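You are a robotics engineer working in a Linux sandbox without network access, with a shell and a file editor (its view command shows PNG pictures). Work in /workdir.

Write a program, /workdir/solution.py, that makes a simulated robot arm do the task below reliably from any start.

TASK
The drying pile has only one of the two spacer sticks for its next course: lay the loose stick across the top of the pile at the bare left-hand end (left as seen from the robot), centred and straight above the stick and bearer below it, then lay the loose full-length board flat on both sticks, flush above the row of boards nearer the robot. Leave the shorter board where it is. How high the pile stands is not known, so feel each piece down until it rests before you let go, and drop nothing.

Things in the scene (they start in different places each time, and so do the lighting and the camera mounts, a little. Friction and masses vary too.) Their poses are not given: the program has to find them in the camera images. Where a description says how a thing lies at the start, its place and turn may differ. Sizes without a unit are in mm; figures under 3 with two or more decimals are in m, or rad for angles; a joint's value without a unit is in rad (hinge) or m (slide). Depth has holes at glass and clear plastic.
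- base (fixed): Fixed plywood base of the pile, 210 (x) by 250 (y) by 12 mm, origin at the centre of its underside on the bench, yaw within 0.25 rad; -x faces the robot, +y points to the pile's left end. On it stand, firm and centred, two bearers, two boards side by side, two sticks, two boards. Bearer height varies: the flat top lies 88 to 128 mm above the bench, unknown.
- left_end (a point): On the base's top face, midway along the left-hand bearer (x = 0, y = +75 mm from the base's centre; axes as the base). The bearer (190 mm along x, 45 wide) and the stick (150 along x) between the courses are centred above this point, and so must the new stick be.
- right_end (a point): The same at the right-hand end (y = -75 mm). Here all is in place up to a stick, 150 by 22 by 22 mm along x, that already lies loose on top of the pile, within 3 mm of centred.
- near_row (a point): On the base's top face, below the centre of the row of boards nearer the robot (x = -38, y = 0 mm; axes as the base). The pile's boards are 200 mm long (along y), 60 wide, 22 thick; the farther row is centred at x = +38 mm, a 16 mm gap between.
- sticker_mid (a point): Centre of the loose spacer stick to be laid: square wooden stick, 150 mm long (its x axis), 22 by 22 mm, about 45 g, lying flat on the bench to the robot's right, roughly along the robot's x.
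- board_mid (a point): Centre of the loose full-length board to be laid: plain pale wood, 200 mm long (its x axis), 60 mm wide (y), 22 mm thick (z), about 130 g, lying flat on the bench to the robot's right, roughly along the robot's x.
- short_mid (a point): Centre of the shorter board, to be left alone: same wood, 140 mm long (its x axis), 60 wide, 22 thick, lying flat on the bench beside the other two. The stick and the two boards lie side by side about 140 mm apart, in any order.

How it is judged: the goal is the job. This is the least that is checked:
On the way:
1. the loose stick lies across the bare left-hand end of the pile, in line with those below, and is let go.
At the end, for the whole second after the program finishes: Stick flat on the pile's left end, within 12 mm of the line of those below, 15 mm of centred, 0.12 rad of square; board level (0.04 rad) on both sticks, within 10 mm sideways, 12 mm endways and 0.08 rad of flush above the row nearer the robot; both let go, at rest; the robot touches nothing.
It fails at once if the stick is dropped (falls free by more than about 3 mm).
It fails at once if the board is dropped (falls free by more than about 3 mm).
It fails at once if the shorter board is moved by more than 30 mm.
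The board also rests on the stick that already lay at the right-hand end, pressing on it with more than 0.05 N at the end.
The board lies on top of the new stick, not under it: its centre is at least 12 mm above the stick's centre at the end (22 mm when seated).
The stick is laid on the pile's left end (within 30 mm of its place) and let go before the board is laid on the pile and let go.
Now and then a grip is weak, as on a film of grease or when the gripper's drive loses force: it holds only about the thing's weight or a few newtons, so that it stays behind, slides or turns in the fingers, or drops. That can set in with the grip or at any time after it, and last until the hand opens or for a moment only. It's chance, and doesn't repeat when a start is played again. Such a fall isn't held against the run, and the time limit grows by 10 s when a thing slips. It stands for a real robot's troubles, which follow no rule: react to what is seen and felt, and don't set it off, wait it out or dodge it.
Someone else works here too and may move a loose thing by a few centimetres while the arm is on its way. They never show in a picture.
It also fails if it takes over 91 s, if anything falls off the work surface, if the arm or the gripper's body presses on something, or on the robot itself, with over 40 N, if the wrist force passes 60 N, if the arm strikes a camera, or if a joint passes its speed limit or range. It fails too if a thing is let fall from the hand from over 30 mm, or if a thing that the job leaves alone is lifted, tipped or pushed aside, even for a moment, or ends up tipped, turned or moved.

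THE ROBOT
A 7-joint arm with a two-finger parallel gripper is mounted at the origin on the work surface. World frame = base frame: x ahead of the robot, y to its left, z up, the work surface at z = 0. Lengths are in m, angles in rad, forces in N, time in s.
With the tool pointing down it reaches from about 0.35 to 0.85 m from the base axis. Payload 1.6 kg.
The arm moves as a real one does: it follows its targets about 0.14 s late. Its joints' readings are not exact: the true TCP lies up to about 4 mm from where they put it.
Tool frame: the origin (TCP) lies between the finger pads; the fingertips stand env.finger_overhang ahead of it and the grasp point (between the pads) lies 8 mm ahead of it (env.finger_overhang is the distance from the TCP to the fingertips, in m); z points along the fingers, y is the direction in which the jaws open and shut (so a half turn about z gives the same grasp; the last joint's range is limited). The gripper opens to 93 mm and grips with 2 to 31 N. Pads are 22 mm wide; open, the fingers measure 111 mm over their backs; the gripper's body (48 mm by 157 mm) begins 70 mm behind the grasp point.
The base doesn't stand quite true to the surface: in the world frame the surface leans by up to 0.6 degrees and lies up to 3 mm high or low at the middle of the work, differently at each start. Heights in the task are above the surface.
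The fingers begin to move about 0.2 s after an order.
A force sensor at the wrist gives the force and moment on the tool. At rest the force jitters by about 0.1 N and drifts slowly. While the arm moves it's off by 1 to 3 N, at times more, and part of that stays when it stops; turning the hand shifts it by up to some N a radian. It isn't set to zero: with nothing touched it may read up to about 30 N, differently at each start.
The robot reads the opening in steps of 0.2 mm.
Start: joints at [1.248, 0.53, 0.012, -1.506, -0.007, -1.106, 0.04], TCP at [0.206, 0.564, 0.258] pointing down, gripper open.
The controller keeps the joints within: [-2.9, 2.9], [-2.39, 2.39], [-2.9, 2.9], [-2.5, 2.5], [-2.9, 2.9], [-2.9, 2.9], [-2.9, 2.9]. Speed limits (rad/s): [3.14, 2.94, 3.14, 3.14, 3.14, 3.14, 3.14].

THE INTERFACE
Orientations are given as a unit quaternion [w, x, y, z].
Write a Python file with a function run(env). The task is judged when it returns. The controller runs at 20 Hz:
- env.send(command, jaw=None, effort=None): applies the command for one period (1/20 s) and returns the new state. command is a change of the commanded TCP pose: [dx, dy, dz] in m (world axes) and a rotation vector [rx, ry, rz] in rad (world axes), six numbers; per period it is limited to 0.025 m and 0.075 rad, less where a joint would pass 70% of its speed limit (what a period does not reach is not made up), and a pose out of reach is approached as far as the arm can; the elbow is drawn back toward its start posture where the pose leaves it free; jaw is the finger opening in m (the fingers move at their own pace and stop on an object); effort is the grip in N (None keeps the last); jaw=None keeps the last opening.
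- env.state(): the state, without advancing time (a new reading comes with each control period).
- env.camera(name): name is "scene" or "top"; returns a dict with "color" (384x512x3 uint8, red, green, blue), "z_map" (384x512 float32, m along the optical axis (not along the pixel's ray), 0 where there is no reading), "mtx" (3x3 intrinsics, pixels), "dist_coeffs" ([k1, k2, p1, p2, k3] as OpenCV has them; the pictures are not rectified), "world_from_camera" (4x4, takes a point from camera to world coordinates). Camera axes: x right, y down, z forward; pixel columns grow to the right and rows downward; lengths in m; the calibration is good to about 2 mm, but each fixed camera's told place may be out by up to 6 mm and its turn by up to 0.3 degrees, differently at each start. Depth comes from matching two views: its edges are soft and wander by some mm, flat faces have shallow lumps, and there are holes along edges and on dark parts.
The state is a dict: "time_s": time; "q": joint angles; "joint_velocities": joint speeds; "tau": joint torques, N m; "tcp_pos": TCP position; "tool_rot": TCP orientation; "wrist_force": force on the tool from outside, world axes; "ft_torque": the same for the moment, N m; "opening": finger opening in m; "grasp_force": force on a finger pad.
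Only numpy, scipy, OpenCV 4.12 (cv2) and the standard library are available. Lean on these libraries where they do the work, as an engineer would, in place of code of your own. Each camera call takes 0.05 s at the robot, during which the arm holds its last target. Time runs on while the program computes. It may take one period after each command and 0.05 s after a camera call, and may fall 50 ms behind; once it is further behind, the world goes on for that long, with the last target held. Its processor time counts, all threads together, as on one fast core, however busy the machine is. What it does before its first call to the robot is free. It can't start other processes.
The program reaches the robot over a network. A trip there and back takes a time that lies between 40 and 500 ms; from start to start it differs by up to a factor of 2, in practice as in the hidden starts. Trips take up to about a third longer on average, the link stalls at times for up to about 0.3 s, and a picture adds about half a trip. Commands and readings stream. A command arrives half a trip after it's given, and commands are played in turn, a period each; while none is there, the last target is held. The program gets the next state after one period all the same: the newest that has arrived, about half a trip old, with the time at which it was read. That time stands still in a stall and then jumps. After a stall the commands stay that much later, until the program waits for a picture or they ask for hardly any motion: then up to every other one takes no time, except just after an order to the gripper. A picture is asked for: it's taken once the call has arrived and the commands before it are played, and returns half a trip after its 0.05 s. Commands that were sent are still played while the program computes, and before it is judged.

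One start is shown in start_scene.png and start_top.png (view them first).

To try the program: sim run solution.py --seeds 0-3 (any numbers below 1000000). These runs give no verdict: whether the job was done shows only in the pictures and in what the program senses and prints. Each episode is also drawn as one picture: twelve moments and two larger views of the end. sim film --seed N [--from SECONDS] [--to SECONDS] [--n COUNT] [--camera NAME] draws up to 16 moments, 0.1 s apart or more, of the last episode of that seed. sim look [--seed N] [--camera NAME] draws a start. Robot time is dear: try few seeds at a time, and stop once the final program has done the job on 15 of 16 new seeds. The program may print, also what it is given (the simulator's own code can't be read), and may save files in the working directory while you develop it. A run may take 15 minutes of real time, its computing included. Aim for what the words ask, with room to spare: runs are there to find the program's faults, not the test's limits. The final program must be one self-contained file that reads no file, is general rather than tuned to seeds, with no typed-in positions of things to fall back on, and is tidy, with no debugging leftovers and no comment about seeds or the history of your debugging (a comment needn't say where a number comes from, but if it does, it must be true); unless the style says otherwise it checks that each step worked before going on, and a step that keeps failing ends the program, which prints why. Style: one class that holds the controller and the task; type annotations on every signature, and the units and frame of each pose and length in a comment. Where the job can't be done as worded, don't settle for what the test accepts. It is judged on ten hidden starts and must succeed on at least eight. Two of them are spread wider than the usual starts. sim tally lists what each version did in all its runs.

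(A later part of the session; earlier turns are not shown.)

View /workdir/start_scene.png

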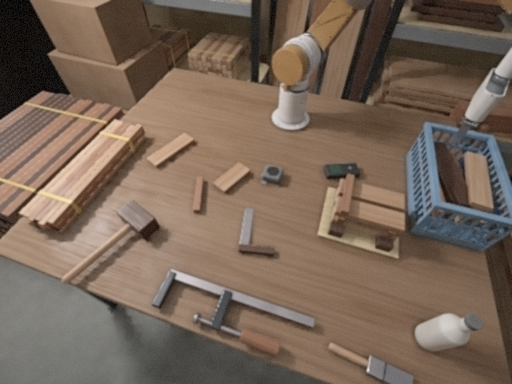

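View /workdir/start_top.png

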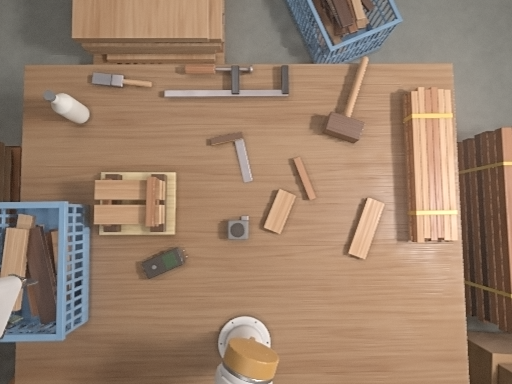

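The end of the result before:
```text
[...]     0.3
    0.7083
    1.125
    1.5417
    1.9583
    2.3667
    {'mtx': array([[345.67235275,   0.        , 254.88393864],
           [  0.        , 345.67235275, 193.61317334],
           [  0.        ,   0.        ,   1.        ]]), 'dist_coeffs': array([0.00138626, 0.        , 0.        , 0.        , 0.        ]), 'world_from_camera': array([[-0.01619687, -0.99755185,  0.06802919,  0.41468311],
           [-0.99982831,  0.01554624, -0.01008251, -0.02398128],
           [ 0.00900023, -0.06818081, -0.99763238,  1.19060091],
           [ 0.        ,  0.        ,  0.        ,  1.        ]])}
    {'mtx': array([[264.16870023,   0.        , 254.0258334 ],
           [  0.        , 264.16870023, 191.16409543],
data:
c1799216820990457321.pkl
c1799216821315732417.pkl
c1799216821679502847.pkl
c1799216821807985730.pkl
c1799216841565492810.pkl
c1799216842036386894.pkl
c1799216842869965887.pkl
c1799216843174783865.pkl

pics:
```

```bash
cd /workdir; ls pics; cat > viz.py <<'E'
import numpy as np,cv2,pickle,glob
fs=sorted(glob.glob('data/c*.pkl'))
D=[pickle.load(open(f,'rb')) for f in fs]
def cloud(c):
    h,w=c['z_map'].shape
    uv=np.stack(np.meshgrid(np.arange(w),np.arange(h)),-1).reshape(-1,1,2).astype(np.float32)
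    n=cv2.undistortPoints(uv,c['mtx'],c['dist_coeffs']).reshape(h,w,2)
    P=np.dstack([n,np.ones((h,w))])*c['z_map'][...,None]
    T=c['world_from_camera'];P=P@T[:3,:3].T+T[:3,3];P[c['z_map']==0]=np.nan
    return P
if __name__=='__main__':
  cv2.imwrite('a.png',np.vstack([np.hstack([D[i*4+j]['top'][0]['color'][...,::-1] for j in range(4)]) for i in range(2)]+[np.hstack([D[i*4+j]['scene'][0]['color'][...,::-1] for j in range(4)]) for i in range(2)]))
  o=[]
  for n in('top','scene'):
    c=D[0][n][0];z=cloud(c)[...,2]
    a=cv2.applyColorMap(np.uint8(np.clip(np.nan_to_num((z+.02)/.17),0,1)*255),cv2.COLORMAP_TURBO);a[np.isnan(z)]=0
    o.append(cv2.resize(np.hstack([c['color'][...,::-1],a]),None,fx=2,fy=2,interpolation=cv2.INTER_NEAREST))
  cv2.imwrite('b.png',np.vstack(o))
E
python3 viz.py
```

View /workdir/a.png

View /workdir/b.png

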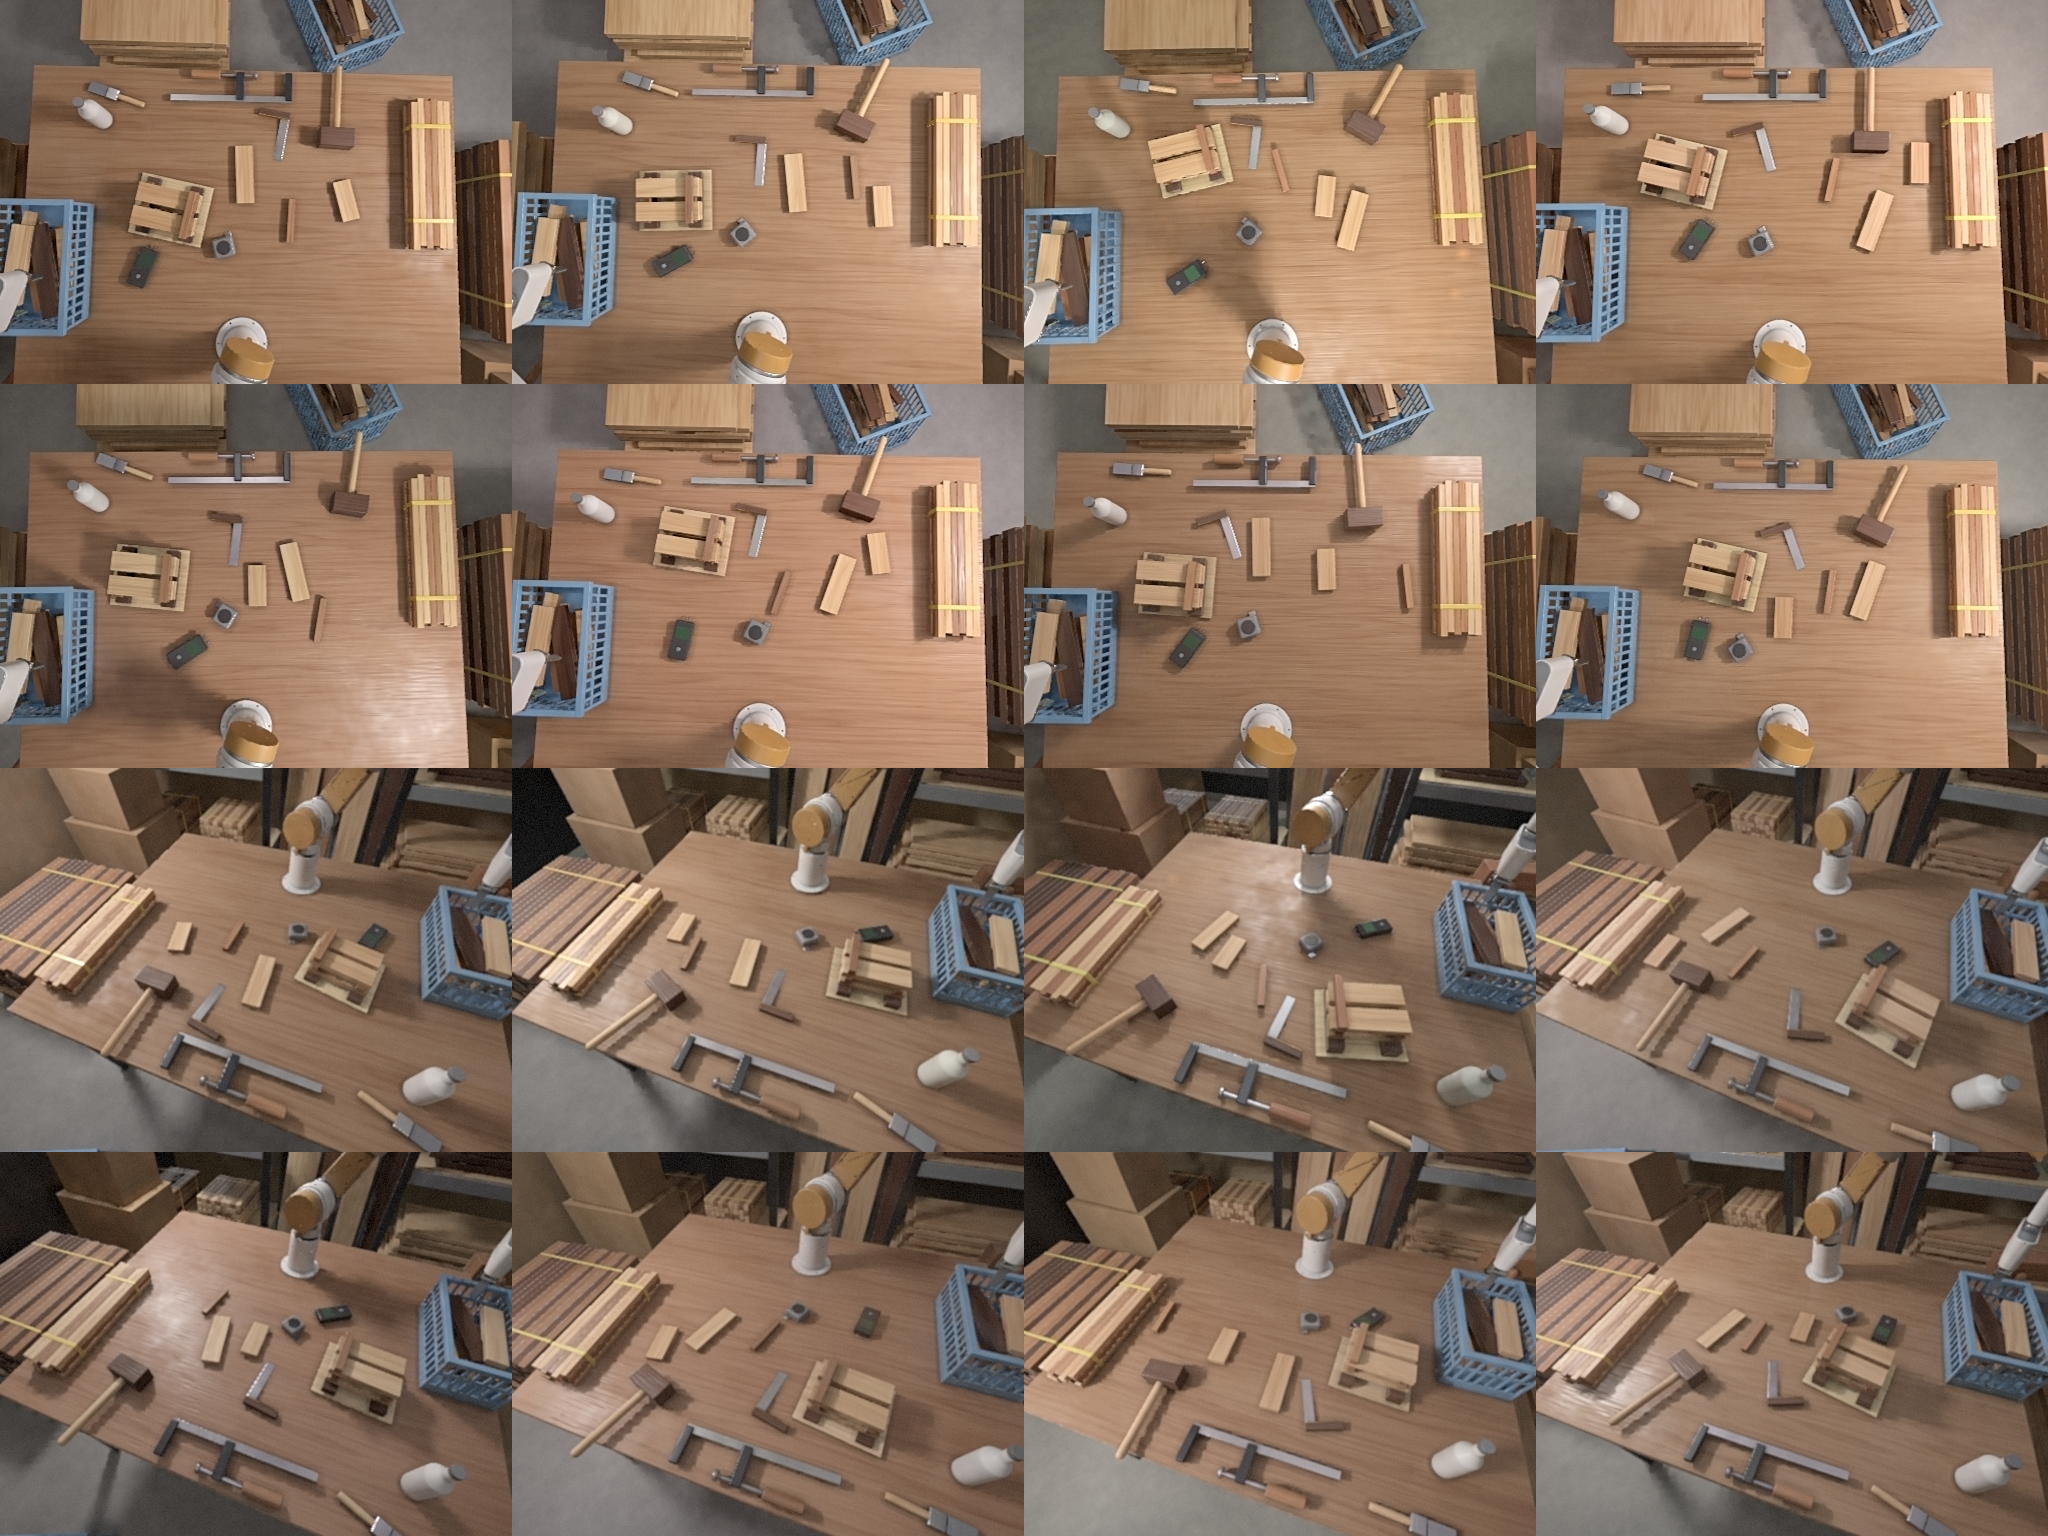

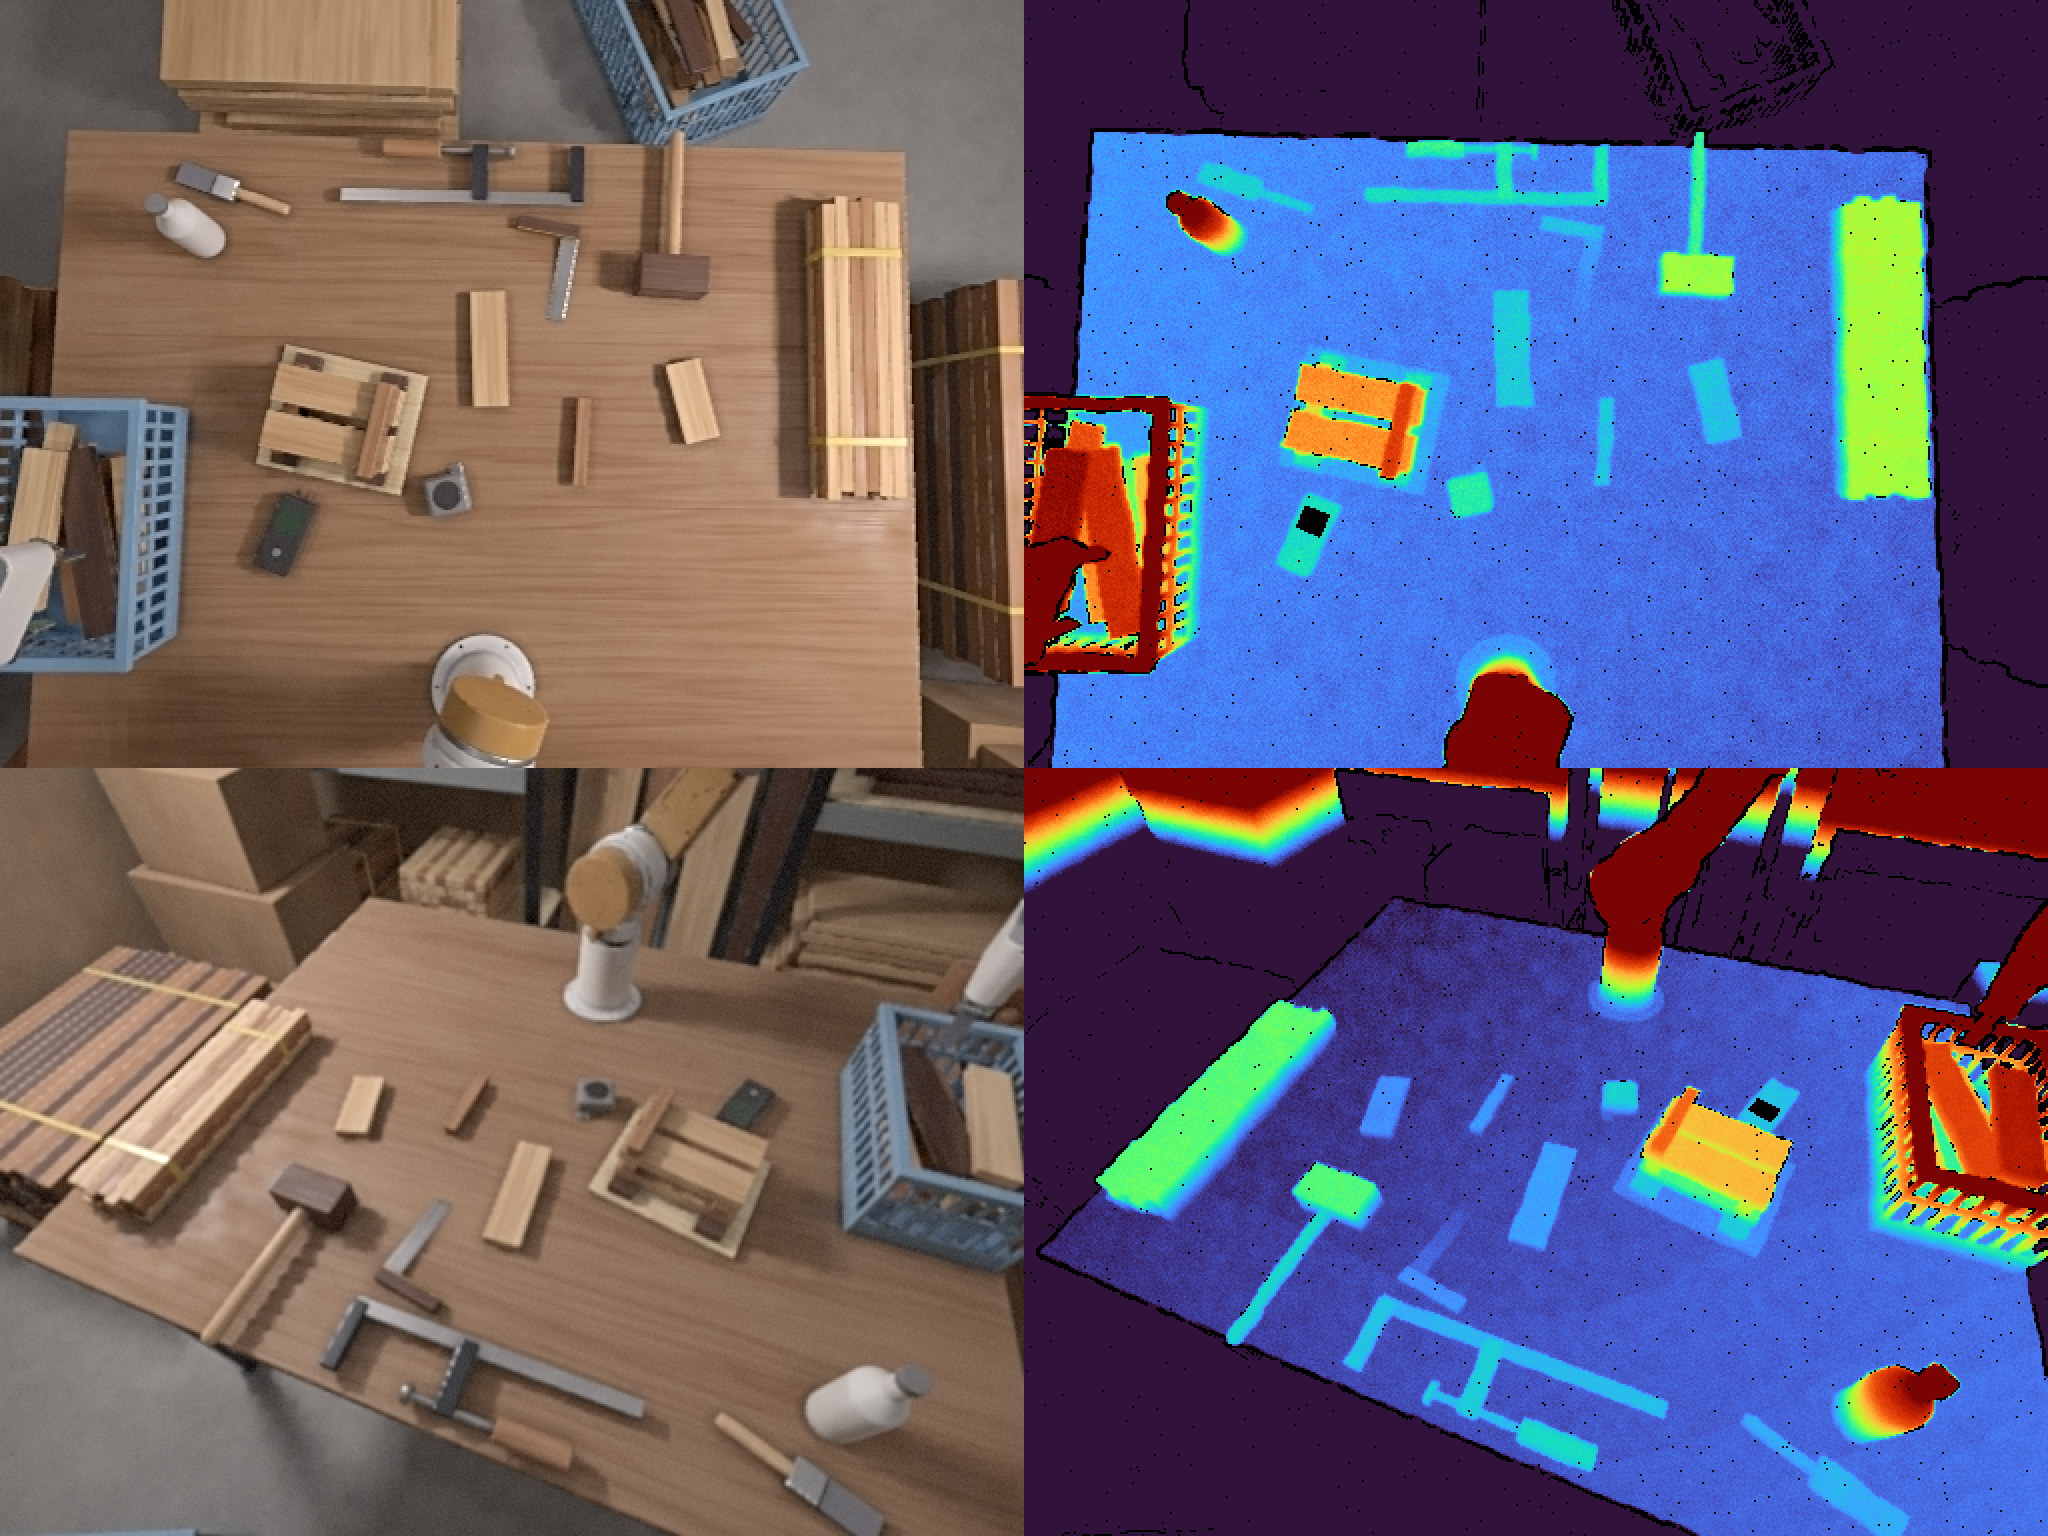

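```bash
cd /workdir; cat > an.py <<'E'
from viz import *
np.set_printoptions(linewidth=250,precision=4,suppress=True)
for d in D:
  for n in('top','scene'):
    H=[]
    for c in d[n]:
      P=cloud(c);m=(abs(P[...,2])<.03)&(P[...,0]>.15)&(P[...,0]<.85)&(abs(P[...,1])<.55)
      Q=P[m];A=np.c_[Q[:,0]-.55,Q[:,1],np.ones(len(Q))];k=np.ones(len(Q),bool)
      for t in(.01,.006,.004,.004,.004):
        w=np.linalg.lstsq(A[k],Q[k,2],rcond=None)[0];k=abs(A@w-Q[:,2])<t
      H.append(P[...,2]-((P[...,0]-.55)*w[0]+P[...,1]*w[1]+w[2]))
    mm=m&(abs(H[0])<.006)&(abs(H[1])<.006)
    print(n,w,H[0][mm].std(),(H[0]-H[1])[mm].std()/1.414)
    if d is D[0] and n=='top':
      print(np.round(np.nan_to_num(H[0][195:222:2,280:300])*1e3).astype(int));print(np.round(np.nan_to_num(H[1][195:222:2,280:300])*1e3).astype(int))
      print(np.round(np.nan_to_num(H[0][175:240,165])*1e3).astype(int))
      print(np.round(np.nan_to_num(H[0][200,130:225])*1e3).astype(int))
      print(np.round(np.nan_to_num(H[0][170,228:260])*1e3).astype(int))
E
python3 an.py
```

```text
top [0.0047 0.0078 0.0058] 0.0023798848372766157 0.0022593025411984536
[[-2 -4 -1  1 -3 -1  3 -3  0  2  6 -1  1 -2  1  1  1  0 -2  0]
 [-2 -2 -1  0  0  1  3  2 -4  5  0  4  4  2 -2  1 -3  0  0  2]
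 [-4  0 -3 -1 -2  1  0  5 16 18 19 19 18 22 16  3  3 -2 -3 -2]
 [-2 -3 -1  0  5  0  3  7 18 20 24 25 23 21 18  4  1  1 -1 -4]
 [-1  0 -3 -1  1  1  3  8 21 26 25 23 22 20 15  7 -3 -2 -2 -1]
 [-3  3  1  1  4  0 -2 11 22 27 23 25 24 25 12 -1 -3 -3  1 -1]
 [ 3 -1  3  2 -1  3  3  8 19 23 28 21 22 22 10  2 -3 -2  0 -4]
 [ 4  1  2  0  0  0  0 16 23 23 25 22 21 21 18  5 -1 -3  2  3]
 [-3  1  0  2 -2 -1  7 10 20 25 21 20 21 21  0  1 -4  1  1  3]
 [ 0 -5  3  1  5  1  5 14 20 20 22 23 17 18 15  2  1  1 -2  6]
 [-7  4 -4  0 -2 -1 11 15 23 21 18 18 22 19 14  6  5 -1 -3  3]
 [-2  1 -1  3 -2 -3  6 17 18 21 19 21 24 21 24 -2  3  2  5 -3]
 [ 1 -2 -1  2 -5 -1  5 19 20 22 20 22 23 20 17  6  8 -3  0 -1]
 [ 3 -1 -4  1  6  1  6 20 21 24 27 23 25 19 11  1  1 -1 -5  1]]
[[-5  0 -1 -2  0 -1  3 -4  3 -1  4  1  1 -3 -2 -3 -5 -3 -2 -1]
 [-2 -3 -3  2 -6  1 -3  4  1 -1  4 -3  1 -4  1 -2 -3  4  3 -1]
 [-2 -1 -3  0 -3  1  3  7 11 11 20 16 15 13 15  5  0 -1 -1  1]
 [ 1  2  2 -2 -6 -2  0 11 24 25 23 24 23 23 17  0 -1  1  0  1]
 [ 0  1  1  0 -1 -1  5 16 20 23 26 24 21 23 18  2 -2 -3  1 -2]
 [ 1  1  2  1  4 -2  1 17 19 20 21 25 20 23 22  0  1 -3  0 -4]
 [ 2 -3  3  1 -3 -3  2 13 19 23 19 25 23 20 21  1  0 -1 -1  0]
 [ 2 -1  0  2 -1  2  4 14 26 23 22 20 23 18 13  6  1 -1  1 -3]
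 [ 3  4  6 -1  0 -1  9 19 22 23 26 20 23 13  8  2  0  0  3  1]
 [ 3  2  6  1  2  1  9 14 25 21 21 21 21 19  7  5  1 -1 -1  0]
 [ 1  3  4  0  0  1  7 15 21 25 20 21 21 21 11  6  1  0 -1 -3]
 [ 4 -1  3  3  2  1  0 16 24 23 24 25 22 18 14  3 -2  0  3 -4]
 [ 0  0  2  0 -2 -1  2 10 17 22 21 22 21 23 15  4  0 -1 -1 -1]
 [-2  0  1  1  2  5  2 12 20 21 21 19 22 17 14  1  0  0  0  0]]
[  3  -2   7  11  12  12  13   9  13  15  13  32  80  93  97  93  97  97  99  99  98 100  98  97  98  98  96  96  98  94  89  48  24  17  14  30  79  98  96  99  95 100  95  99 100  98 100  94 102  97  96  95  95  94  95  80  33  13  11   9   7  12
   5  13  12]
[  1   2   5  -2   1  12  26  30   0   0  87  91  92  96  97  95  91   0  98  97  96  97  94  93  96  96  97  96  97  96  98  98  99  97  99  98  96  96 100  98  94 100  99  93  95  96  95  92  98  96  96  96  95 101  95 100 110 115 116 114 116 120
 117 111 105 102 102  97  90  74  46  29  18  14  15  13  15  15  13   9   4   6   1  -2   0  -1   0   1   1  -4  -1   0  -2   1   2]
[ 0  1 -2 -4  2  0  6 20 22 20 24 20 20 22 25 21 24 20 24 23 22 23 18 22 12  2  1  0  0  2 -2  1]
scene [ 0.0036  0.0128 -0.0063] 0.0016615658183225168 0.0014084847818194477
top [ 0.0093 -0.0006  0.001 ] 0.002384672876363029 0.002266889441985806
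scene [ 0.0125  0.0015 -0.0026] 0.0016260541286158261 0.0013979312833298464
top [-0.0095  0.0047  0.0001] 0.002387448766738963 0.0022766425016710326
scene [-0.006   0.0024 -0.0065] 0.0015906842930854578 0.0013601130027467957
top [-0.0005  0.007   0.0034] 0.002347145308615563 0.0022284039675261676
scene [-0.0032  0.0094  0.0077] 0.0016442731051754937 0.0014153758549359777
top [-0.0009  0.0093 -0.0027] 0.0023673378277259977 0.0022538679179213315
scene [-0.0014  0.007   0.001 ] 0.001641228849006611 0.0013850766098915657
top [0.0081 0.0073 0.003 ] 0.0023504022219202627 0.00223687833277758
scene [0.003  0.0095 0.0024] 0.001588479821710006 0.0013448825826764892
top [-0.0065 -0.0024  0.0019] 0.00235390016783237 0.002256164052286242
scene [-0.0039  0.0021  0.0013] 0.0016519217258118813 0.001406689501003246
top [-0.0082 -0.0016 -0.0025] 0.0024161000559784914 0.0022941929844300687
scene [-0.0069 -0.0005  0.005 ] 0.0016623440815841351 0.0013944489529354217
```

```bash
cd /workdir; cat > solution.py <<'E'
"""Lay a spacer stick and then a board on a drying pile.

Lengths are in m, angles in rad, forces in N, times in s.  A pose is a 4x4 matrix.  Frames:
  world  the robot's base frame, in which it reports and takes its motions;
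  bench  close to world, but with z = 0 on the bench top; both cameras are registered to it;
  pile   origin at the middle of the pile's flat top, axes as its base;
  piece  origin at the centre of a stick or board, x along it, z up;
  tool   origin at the TCP, z along the fingers, y the way the jaws open.
"""
from __future__ import annotations

from typing import Any

import cv2
import numpy as np
from scipy.optimize import approx_fprime, least_squares
from scipy.spatial.transform import Rotation

Array = np.ndarray
View = dict[str, Any]  # one depth picture, see PileStacker._view
Box = tuple[Array, Array]  # centre and size (m) along the axes of the body it is part of

# The job.  Sizes in m along the piece's own axes, places in m in the pile frame.
THICK = 0.022
SIZES = {"stick": np.array([0.150, 0.022, THICK]), "board": np.array([0.200, 0.060, THICK])}
BASE_SIZE = np.array([0.210, 0.250, 0.012])
BEARER_SIZE = np.array([0.190, 0.045])
PILE_HEIGHTS = (0.088, 0.128)  # m above the bench
END_Y = 0.075
ROW_X = 0.038

# Vision.
CAMERAS = ("top", "scene")
CELL = 0.004  # m, side of a cell of the search map
MAP_CORNER = np.array([0.15, -0.75])  # m, bench frame; the map covers the arm's reach
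MAP_SHAPE = (190, 375)
RAISED = 0.011  # m; a point this far above what was there before is on something
SUBPIXELS = 3  # rays cast per pixel
#CONSTS


class PileStacker:
    """Finds the pile and the pieces, and moves the arm to lay the stick and the board."""

    def __init__(self, env: Any) -> None:
        self.env = env
        self.cameras: dict[str, dict[str, Array]] = {}  # see _calibrate
        self.world_from_bench = np.eye(4)
        self.pile = np.eye(4)  # bench frame
        self.pieces: dict[str, Array] = {}  # poses as last seen, bench frame
        #INIT

    # ------------------------------------------------------------------ geometry

    @staticmethod
    def _pose(position: Any = (0, 0, 0), turn: Any = (0, 0, 0)) -> Array:
        """Pose from a position (m) and a rotation vector (rad), in the caller's frame."""
        pose = np.eye(4)
        pose[:3, :3] = Rotation.from_rotvec(turn).as_matrix()
        pose[:3, 3] = position
        return pose

    @staticmethod
    def _apply(pose: Array, points: Array) -> Array:
        """Points (m) given in the pose's own frame, in the frame the pose is given in."""
        return points @ pose[:3, :3].T + pose[:3, 3]

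    @staticmethod
    def _yaw(pose: Array) -> float:
        """Heading (rad) of the pose's x axis about z of the frame it is given in."""
        return float(np.arctan2(pose[1, 0], pose[0, 0]))

    @staticmethod
    def _pile_boxes(height: float) -> list[Box]:
        """The pile as it stands at the start (pile frame), its top `height` m above the bench."""
        bearer = height - 3 * THICK - BASE_SIZE[2]
        board = SIZES["board"][[1, 0, 2]]
        boxes = [((0, 0, BASE_SIZE[2] / 2 - height), BASE_SIZE),
                 ((0, -END_Y, THICK / 2), SIZES["stick"])]
        for side in (-1, 1):
            boxes += [((0, side * END_Y, -3 * THICK - bearer / 2), (*BEARER_SIZE, bearer)),
                      ((side * ROW_X, 0, -2.5 * THICK), board),
                      ((0, side * END_Y, -1.5 * THICK), SIZES["stick"]),
                      ((side * ROW_X, 0, -0.5 * THICK), board)]
        return [(np.array(centre), np.array(size)) for centre, size in boxes]

    @staticmethod
    def _cast(eye: Array, rays: Array, pose: Array, boxes: list[Box]) -> Array:
        """Depth (m) at which each ray from `eye` meets a body at `pose` (all bench frame), or inf."""
        start = (eye - pose[:3, 3]) @ pose[:3, :3]
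        slope = 1 / (pose[:3, :3].T @ rays.reshape(-1, 3).T + 1e-9).astype(np.float32)
        depth = np.full(slope.shape[1], np.inf, np.float32)
        for centre, size in boxes:
            middle = (centre - start).astype(np.float32)[:, None] * slope
            half = np.abs((size / 2).astype(np.float32)[:, None] * slope)
            enter, leave = (middle - half).max(0), (middle + half).min(0)
            np.minimum(depth, enter, out=depth, where=enter < leave)
        return depth.reshape(rays.shape[:-1])

    # ------------------------------------------------------------------ vision

    def _calibrate(self, name: str, picture: dict[str, Array]) -> Array:
        """Set a camera up with the bench as its z = 0; returns its bench-from-world pose."""
        rows, cols = picture["z_map"].shape
        pixels = np.dstack(np.meshgrid(np.arange(cols), np.arange(rows))).astype(np.float32)
        flat = cv2.undistortPoints(pixels.reshape(-1, 1, 2), picture["mtx"], picture["dist_coeffs"])
        rays = np.dstack([flat.reshape(rows, cols, 2), np.ones((rows, cols))])
        points = self._apply(picture["world_from_camera"], rays * picture["z_map"][..., None])
        points = points[::2, ::2].reshape(-1, 3)
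        points = points[self._cells(points)[1] & (np.abs(points[:, 2]) < 0.03)]
        on_bench = points
        for band in (0.012, 0.006, 0.005, 0.005):
            middle = on_bench.mean(0)
            normal = np.linalg.eigh(np.cov(on_bench.T))[1][:, 0]
            on_bench = points[np.abs((points - middle) @ normal) < band]
        tilt = np.cross(normal * np.sign(normal[2]), (0, 0, 1))
        level = self._pose((*middle[:2], 0), tilt) @ self._pose(-middle)
        self.cameras[name] = {"rays": rays, "mtx": picture["mtx"], "lens": picture["dist_coeffs"],
                              "pose": level @ picture["world_from_camera"]}
        return level

    def _view(self, name: str, depth: Array) -> View:
        """A depth picture (m) with its eye, rays and points (m, bench frame).

        "behind" is the depth of the scene without the loose pieces: the bare bench until the
        survey has stored more.
        """
        camera = self.cameras[name]
        eye = camera["pose"][:3, 3]
        rays = camera["rays"] @ camera["pose"][:3, :3].T
        bench = eye[2] / np.maximum(-rays[..., 2], 0.05)
        return {**camera, "name": name, "eye": eye, "rays": rays, "depth": depth, "bench": bench,
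                "behind": camera.get("behind", bench), "valid": depth > 0,
                "points": eye + rays * depth[..., None]}

    @staticmethod
    def _cells(points: Array) -> tuple[Array, Array]:
        """Search-map cell of each point (m, bench frame), and whether it is on the map."""
        cells = np.rint((points[:, :2] - MAP_CORNER) / CELL).astype(int)
        return cells, ((cells >= 0) & (cells < MAP_SHAPE)).all(1)

    def _paint(self, chart: Array, points: Array, value: Any) -> None:
        """Raise the cells of a search map under the points (m, bench frame) to `value`."""
        cells, inside = self._cells(points)
        np.fmax.at(chart, tuple(cells[inside].T), np.broadcast_to(value, len(points))[inside])

    def _match(self, heights: Array, size: Array, yaws: Array,
               near: Array | None = None) -> tuple[Array, float]:
        """Best place for a free-standing rectangle of `size` (m) on a search map.

        `heights` (m, bench frame) is positive where the thing could be, zero where it can't and
        nan where nothing was seen.  `near` (m, bench frame) limits the search to its surroundings.
        Returns the pose of the top face (bench frame) and a score of at most 1.
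        """
        on, off = (heights > 0).astype(np.float32), (heights == 0).astype(np.float32)
        grid = MAP_CORNER + CELL * np.moveaxis(np.indices(MAP_SHAPE), 0, -1)
        allowed = np.ones(MAP_SHAPE) if near is None else np.linalg.norm(grid - near[:2], axis=2) < 0.08
        radius = int((np.hypot(*size[:2]) / 2 + 0.03) / CELL)
        dx, dy = CELL * np.mgrid[-radius:radius + 1, -radius:radius + 1]
        best = (-np.inf, 0, 0.0, dx > 0)
        for yaw in yaws:
            along = np.abs(dx * np.cos(yaw) + dy * np.sin(yaw)) - size[0] / 2
            across = np.abs(dy * np.cos(yaw) - dx * np.sin(yaw)) - size[1] / 2
            body = (along < 0) & (across < -0.002)
            sides = (along < 0) & (np.abs(across - 0.012) < 0.006)
            ends = (across < 0) & (np.abs(along - 0.014) < 0.008)
            inner, outer = body / body.sum(), sides / sides.sum() + ends / ends.sum()
            score = (cv2.filter2D(on, -1, inner - outer, borderType=cv2.BORDER_CONSTANT)
                     - cv2.filter2D(off, -1, 2 * inner, borderType=cv2.BORDER_CONSTANT))
            score = np.where(allowed, score, -np.inf)
            if score.max() > best[0]:
                best = (float(score.max()), int(score.argmax()), yaw, body)
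        score, index, yaw, body = best
        row, col = np.unravel_index(index, MAP_SHAPE)
        under = np.pad(heights, radius)[row:row + 2 * radius + 1, col:col + 2 * radius + 1][body]
        top = np.median(under[under > 0]) if (under > 0).any() else 0.0
        return self._pose((*grid[row, col], top), (0, 0, yaw)), score

    def _search_map(self, views: list[View], low: float, high: float, ceiling: float) -> Array:
        """Search map (see _match) of raised things between two heights (m, bench frame).

        Whatever is above `ceiling` (m, bench frame) is taken for the robot and left out.
        """
        heights = np.full(MAP_SHAPE, np.nan)
        for view in views:
            z = view["points"][..., 2]
            robot = cv2.dilate((view["valid"] & (z > ceiling)).astype(np.uint8), np.ones((5, 5)))
            seen = view["valid"] & (robot == 0) & (z > -0.02)
            rise = (view["depth"] - view["behind"]) * view["rays"][..., 2]
            raised = (rise > RAISED) & (z > low) & (z < high)
            self._paint(heights, view["points"][seen], (z * raised)[seen])
        return heights

    def _window(self, view: View, pose: Array, boxes: list[Box]) -> View:
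        """The part of a view around a body at `pose` (bench frame), with jittered subpixel rays."""
        signs = np.indices((2, 2, 2)).reshape(3, -1).T - 0.5
        corners = np.vstack([centre + signs * (size + 0.04) for centre, size in boxes])
        corners = self._apply(np.linalg.inv(view["pose"]) @ pose, corners)
        pixels = cv2.projectPoints(corners, np.zeros(3), np.zeros(3), view["mtx"], view["lens"])[0]
        limit = np.array(view["depth"].shape[::-1])
        left, top = np.clip(pixels.min((0, 1)), 0, limit - 2).astype(int)
        right, bottom = np.clip(pixels.max((0, 1)) + 2, 2, limit).astype(int)
        window = {key: view[key][top:bottom, left:right]
                  for key in ("depth", "behind", "valid", "rays")}
        jitter = np.random.default_rng(0).uniform(-0.5, 0.5, (SUBPIXELS, *window["depth"].shape, 2))
        window["rays"] = window["rays"] + jitter / view["mtx"][0, 0] @ view["pose"][:3, :2].T
        return {**window, "eye": view["eye"]}

    def _fit(self, views: list[View], guess: Array, boxes: list[Box],
             flat: bool) -> tuple[Array, float]:
        """Move a body from `guess` until its rendered depth matches the views.

        A `flat` body is not tilted.  Returns the pose (bench frame) and the share of the body's
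        unhidden pixels that agree with it.
        """
        windows = [self._window(view, guess, boxes) for view in views]

        def moved(step: Array) -> Array:
            turn = np.array([0, 0 if flat else step[4], step[3]]) / 0.08
            return guess @ self._pose(step[:3], turn)

        def misfit(step: Array, blur: float) -> Array:
            pose, errors = moved(step), []
            for w in windows:
                depth = np.minimum(self._cast(w["eye"], w["rays"], pose, boxes), w["behind"]).mean(0)
                soft = w["behind"] + cv2.GaussianBlur(depth - w["behind"], (0, 0), 0.7)
                error = np.tanh((soft - w["depth"]) / 0.02) * w["valid"]
                errors.append(cv2.GaussianBlur(error, (0, 0), blur)[::2, ::2].ravel())
            return np.concatenate(errors)

        def slopes(step: Array, blur: float) -> Array:
            return np.stack([misfit(step + d, blur) - misfit(step - d, blur)
                             for d in 0.001 * np.eye(len(step))], 1) / 0.002

        step = np.zeros(4 if flat else 5)
        for blur in (2.5, 0.8):
            step = least_squares(misfit, step, slopes, args=(blur,), x_scale=0.01, ftol=3e-3,
                                 max_nfev=7).x
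        pose, agree, shown = moved(step), 0, 0
        for w in windows:
            depth = self._cast(w["eye"], w["rays"], pose, boxes).max(0)
            inner = cv2.erode((depth < w["behind"]).astype(np.uint8), np.ones((2, 2))) > 0
            beyond = (w["depth"] - depth)[inner & w["valid"]]
            agree += np.sum(np.abs(beyond) < 0.008)
            shown += np.sum(beyond > -0.03)
        return pose, agree / max(shown, 60)

    def _survey(self) -> None:
        """Find the pile and both pieces, register the cameras and store the unmoving scene."""
        pictures = {name: self.env.camera(name) for name in CAMERAS}
        levels = {name: self._calibrate(name, pictures[name]) for name in CAMERAS}
        views = [self._view(name, pictures[name]["z_map"]) for name in CAMERAS]

        heights = self._search_map(views[:1], PILE_HEIGHTS[0] - 0.01, PILE_HEIGHTS[1] + 0.03, np.inf)
        top_size = np.array([2 * ROW_X + SIZES["board"][1], SIZES["board"][0]])
        guess, score = self._match(heights, top_size, np.arange(-0.5, 0.51, 0.05))
        print('pile',score)
        bodies = {"pile": (guess, self._pile_boxes(guess[2, 3]))}
        heights = self._search_map(views[:1], RAISED, THICK + RAISED, np.inf)
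        for name, size in SIZES.items():
            guess, score = self._match(heights, size, np.arange(-0.9, 0.91, 0.06))
            print(name,score)
            guess[2, 3] = THICK / 2
            bodies[name] = (guess, [(np.zeros(3), size)])

        fits = [{name: self._fit([view], *body, flat=True) for name, body in bodies.items()}
                for view in views]
        for name in bodies:
            if min(fit[name][1] for fit in fits) < 0.6:
                raise RuntimeError(f"the cameras do not show the {name}")
        self.pile = fits[0]["pile"][0]
        self.pieces = {name: fits[0][name][0] for name in SIZES}

        # The bench frame is the first camera's; the second is shifted and turned to agree with it.
        ours, theirs = (np.array([fit[name][0][:3, 3] for name in bodies]) * (1, 1, 0) for fit in fits)
        a, b = ours - ours.mean(0), theirs - theirs.mean(0)
        turn = np.arctan2(np.cross(b, a)[:, 2].sum(), (a * b).sum())
        shift = self._pose(ours.mean(0), (0, 0, turn)) @ self._pose(-theirs.mean(0))
        for f in fits: print([(np.round(p[:3,3]*1e3,1).tolist(),round(self._yaw(p),3),round(q,2)) for p,q in f.values()])
        print(turn,(ours-self._apply(shift,theirs))[:,:2].ravel()*1e3)
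        self.cameras[CAMERAS[1]]["pose"] = shift @ self.cameras[CAMERAS[1]]["pose"]
        told = np.linalg.inv([levels[CAMERAS[0]], shift @ levels[CAMERAS[1]]])
        self.world_from_bench = self._pose(told[:, :3, 3].mean(0),
                                           Rotation.from_matrix(told[:, :3, :3]).mean().as_rotvec())

        for name in CAMERAS:
            view = self._view(name, pictures[name]["z_map"])
            keep = view["valid"] & (np.abs(view["points"][..., 2]) > 0.006)
            for piece, pose in self.pieces.items():
                roomy = [(np.zeros(3), SIZES[piece] + 0.02)]
                keep &= np.isinf(self._cast(view["eye"], view["rays"], pose, roomy))
            model = np.minimum(self._cast(view["eye"], view["rays"], self.pile, bodies["pile"][1]), view["bench"])
            self.cameras[name]["behind"] = np.where(keep, view["depth"], model)
#REST
E
cat > off.py <<'E'
from viz import *
import time, solution
cv2.setNumThreads(1)
np.set_printoptions(linewidth=250,precision=2,suppress=True)
class E:
    finger_overhang=.019
    def __init__(s,d,i): s.d=d;s.i=i
    def camera(s,n): return s.d[n][s.i]
    def state(s): return s.d['s']
for d in D:
  for i in range(2):
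    t=time.process_time();p=solution.PileStacker(E(d,i));p._survey();print('cpu',time.process_time()-t)
  print()
E
OMP_NUM_THREADS=1 python3 off.py | sed 's/np.float64//g'
```

```text
pile 0.6838306188583374
stick 1.0
board 0.9885551333427429
[([450.6, 250.0, 96.9], -0.2, (0.88)), ([420.1, -159.0, 11.7], -0.056, (0.97)), ([577.1, 1.3, 10.8], 0.05, (0.99))]
[([442.5, 253.0, 97.2], -0.201, (0.95)), ([408.9, -156.6, 10.9], -0.048, (0.96)), ([567.7, 5.2, 10.6], 0.039, (0.99))]
0.005088381070174322 [-0.35  0.25  0.65  1.01 -0.3  -1.26]
cpu 2.269352188
pile 0.6944550275802612
stick 0.9822485446929932
board 0.9799714088439941
[([451.3, 250.4, 96.8], -0.198, (0.89)), ([418.4, -159.0, 11.7], -0.045, (0.97)), ([577.8, 1.2, 10.8], 0.061, (0.99))]
[([442.9, 252.7, 97.3], -0.199, (0.95)), ([408.9, -156.4, 11.5], -0.034, (0.98)), ([567.7, 5.0, 10.4], 0.042, (0.99))]
0.0015190426239676802 [-0.63  0.61 -0.12  0.38  0.75 -1.  ]
cpu 2.058174244

pile 0.7178173065185547
stick 1.0
board 0.9800853729248047
[([457.9, 306.1, 106.6], 0.029, (0.87)), ([551.4, -311.4, 11.4], 0.11, (0.98)), ([528.6, -108.0, 11.0], 0.117, (0.99))]
[([459.0, 307.7, 106.8], 0.047, (0.95)), ([554.2, -306.3, 10.5], 0.1, (0.99)), ([529.2, -102.8, 10.1], 0.113, (0.99))]
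-0.003207400341328679 [-0.68  2.24 -0.48 -1.07  1.16 -1.17]
cpu 2.7358051250000006
pile 0.721544086933136
stick 0.9304865002632141
board 0.9573257565498352
[([457.6, 306.4, 106.7], 0.03, (0.87)), ([552.2, -311.4, 10.2], 0.113, (0.98)), ([527.7, -107.9, 10.9], 0.115, (0.99))]
[([458.9, 307.8, 107.0], 0.045, (0.95)), ([554.8, -306.4, 10.7], 0.104, (1.0)), ([528.5, -102.5, 10.3], 0.112, (0.99))]
-0.002691679710316329 [-0.62  2.38 -0.32 -0.96  0.94 -1.41]
cpu 2.6760264970000005

pile 0.8041452765464783
stick 0.9005848169326782
board 0.9380335211753845
[([627.0, 279.0, 118.7], 0.223, (0.9)), ([586.5, -27.8, 10.6], 0.262, (0.98)), ([408.4, -270.9, 10.8], -0.317, (0.99))]
[([632.1, 269.4, 119.7], 0.217, (0.94)), ([590.0, -37.1, 11.0], 0.265, (0.98)), ([412.9, -280.9, 10.3], -0.314, (1.0))]
0.0006324699392608837 [-0.54 -0.05  0.87 -0.42 -0.33  0.48]
cpu 2.9710558000000002
pile 0.8072673082351685
stick 0.9532164335250854
board 0.9241774082183838
[([627.5, 279.2, 119.0], 0.226, (0.89)), ([585.9, -28.1, 11.0], 0.259, (0.98)), ([409.5, -271.4, 10.6], -0.308, (0.98))]
[([632.2, 269.6, 119.8], 0.223, (0.94)), ([590.0, -37.5, 11.0], 0.262, (0.97)), ([413.0, -280.8, 11.0], -0.315, (1.0))]
0.0017541475296018742 [-0.05 -0.   -0.04 -0.22  0.09  0.22]
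cpu 2.8218780050000003

pile 0.718881368637085
stick 0.9415204524993896
board 0.9599428176879883
[([587.8, 326.8, 111.8], -0.237, (0.89)), ([556.0, -175.9, 10.9], -0.222, (0.96)), ([416.7, -316.9, 11.2], -0.388, (0.99))]
[([579.1, 323.4, 112.2], -0.234, (0.94)), ([547.6, -177.2, 9.8], -0.215, (1.0)), ([408.0, -318.6, 10.1], -0.385, (1.0))]
0.0002593600406072407 [ 0.19  1.25 -0.19 -0.86 -0.   -0.39]
cpu 2.9684328539999996
pile 0.7099699974060059
stick 0.9064327478408813
board 0.9600570797920227
[([587.9, 326.9, 111.4], -0.237, (0.88)), ([555.0, -176.6, 10.1], -0.229, (0.96)), ([417.5, -317.0, 10.9], -0.389, (0.98))]
[([578.8, 323.4, 112.3], -0.237, (0.94)), ([546.4, -177.1, 10.5], -0.198, (0.99)), ([408.1, -318.6, 10.5], -0.392, (1.0))]
0.00046560344088551634 [ 0.23  1.58 -0.52 -1.38  0.28 -0.19]
cpu 3.1250483329999987

pile 0.7016622424125671
stick 0.913294792175293
board 0.9615931510925293
[([503.2, 324.7, 104.2], -0.119, (0.87)), ([349.3, -252.2, 10.0], -0.191, (0.99)), ([515.0, -168.7, 10.9], 0.206, (0.99))]
[([503.5, 319.8, 104.4], -0.088, (0.95)), ([351.7, -255.1, 10.5], -0.189, (0.99)), ([519.1, -170.7, 10.8], 0.212, (0.98))]
-0.004513187978832476 [ 0.39  1.86  0.88 -0.84 -1.27 -1.02]
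cpu 3.204378731000002
pile 0.7041484117507935
stick 0.9595375657081604
board 0.9559032917022705
[([503.3, 325.0, 104.3], -0.116, (0.87)), ([349.0, -252.0, 11.0], -0.182, (0.98)), ([514.8, -168.4, 10.7], 0.212, (0.99))]
[([503.3, 319.9, 104.3], -0.094, (0.94)), ([351.8, -254.6, 10.9], -0.199, (1.0)), ([517.9, -170.7, 10.5], 0.212, (0.99))]
-0.004425319259014807 [ 0.4   2.02  0.16 -1.23 -0.56 -0.78]
cpu 3.1132666800000024

pile 0.7243159413337708
stick 0.9822485446929932
board 0.9628040194511414
[([625.0, 242.9, 89.2], -0.126, (0.89)), ([454.5, -62.6, 11.0], -0.304, (0.96)), ([488.6, -252.3, 10.5], -0.309, (0.98))]
[([624.3, 244.6, 90.2], -0.132, (0.95)), ([452.1, -57.4, 10.6], -0.321, (1.0)), ([484.9, -248.8, 10.7], -0.333, (1.0))]
0.007607755822129396 [ 0.38  0.99 -0.07 -1.21 -0.31  0.22]
cpu 3.1240661380000034
pile 0.7177172303199768
stick 0.976331353187561
board 0.9656652808189392
[([625.1, 242.7, 89.3], -0.131, (0.89)), ([455.4, -62.4, 11.2], -0.293, (0.95)), ([487.9, -252.8, 10.9], -0.323, (0.99))]
[([624.4, 244.5, 90.2], -0.131, (0.95)), ([451.7, -57.7, 10.4], -0.325, (1.0)), ([485.5, -249.4, 10.7], -0.33, (1.0))]
0.005285873730247993 [-0.14  0.94  1.22 -1.02 -1.07  0.09]
cpu 3.0701107840000006

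pile 0.7302486300468445
stick 0.8757396340370178
board 0.9427754282951355
[([481.1, 308.4, 114.2], -0.056, (0.87)), ([488.9, -477.6, 10.9], 0.085, (0.98)), ([614.6, 22.6, 10.8], 0.025, (0.99))]
[([486.0, 309.8, 114.5], -0.061, (0.96)), ([492.4, -475.4, 11.6], 0.094, (1.0)), ([620.5, 26.2, 10.1], 0.028, (0.99))]
0.0015921977789762165 [ 0.41  1.11  0.6   0.25 -1.01 -1.36]
cpu 2.9285190040000018
pile 0.7153698205947876
stick 0.8461538553237915
board 0.9227468371391296
[([481.7, 308.7, 114.2], -0.06, (0.88)), ([487.3, -477.3, 10.3], 0.085, (0.97)), ([615.8, 22.6, 10.8], 0.023, (0.98))]
[([486.0, 310.0, 114.4], -0.06, (0.95)), ([492.6, -476.5, 11.0], 0.092, (1.0)), ([620.3, 26.4, 10.2], 0.03, (0.99))]
-0.0019997629023242552 [-0.3   0.58  0.25  1.04  0.05 -1.62]
cpu 3.070089534999994

pile 0.7560447454452515
stick 0.9171597361564636
board 0.9556509852409363
[([519.6, 211.8, 119.5], -0.209, (0.86)), ([463.5, -151.5, 10.5], -0.139, (0.95)), ([470.2, -280.7, 9.9], -0.35, (0.98))]
[([519.4, 212.6, 118.2], -0.214, (0.94)), ([465.8, -150.8, 10.6], -0.14, (0.98)), ([472.8, -280.3, 10.6], -0.339, (1.0))]
-0.0060473486474518145 [ 0.07  0.06 -0.23 -0.2   0.16  0.14]
cpu 2.9465219860000005
pile 0.7284424901008606
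stick 0.9644970297813416
board 0.9642346501350403
[([519.4, 212.1, 119.3], -0.207, (0.86)), ([461.2, -151.6, 10.7], -0.13, (0.95)), ([470.1, -280.3, 10.5], -0.35, (0.98))]
[([519.4, 212.7, 117.9], -0.214, (0.94)), ([464.9, -150.7, 10.4], -0.119, (0.98)), ([472.8, -280.4, 10.3], -0.345, (1.0))]
-0.0064394340019948895 [ 0.29  0.08 -1.05 -0.56  0.76  0.48]
cpu 2.7306991839999952
```

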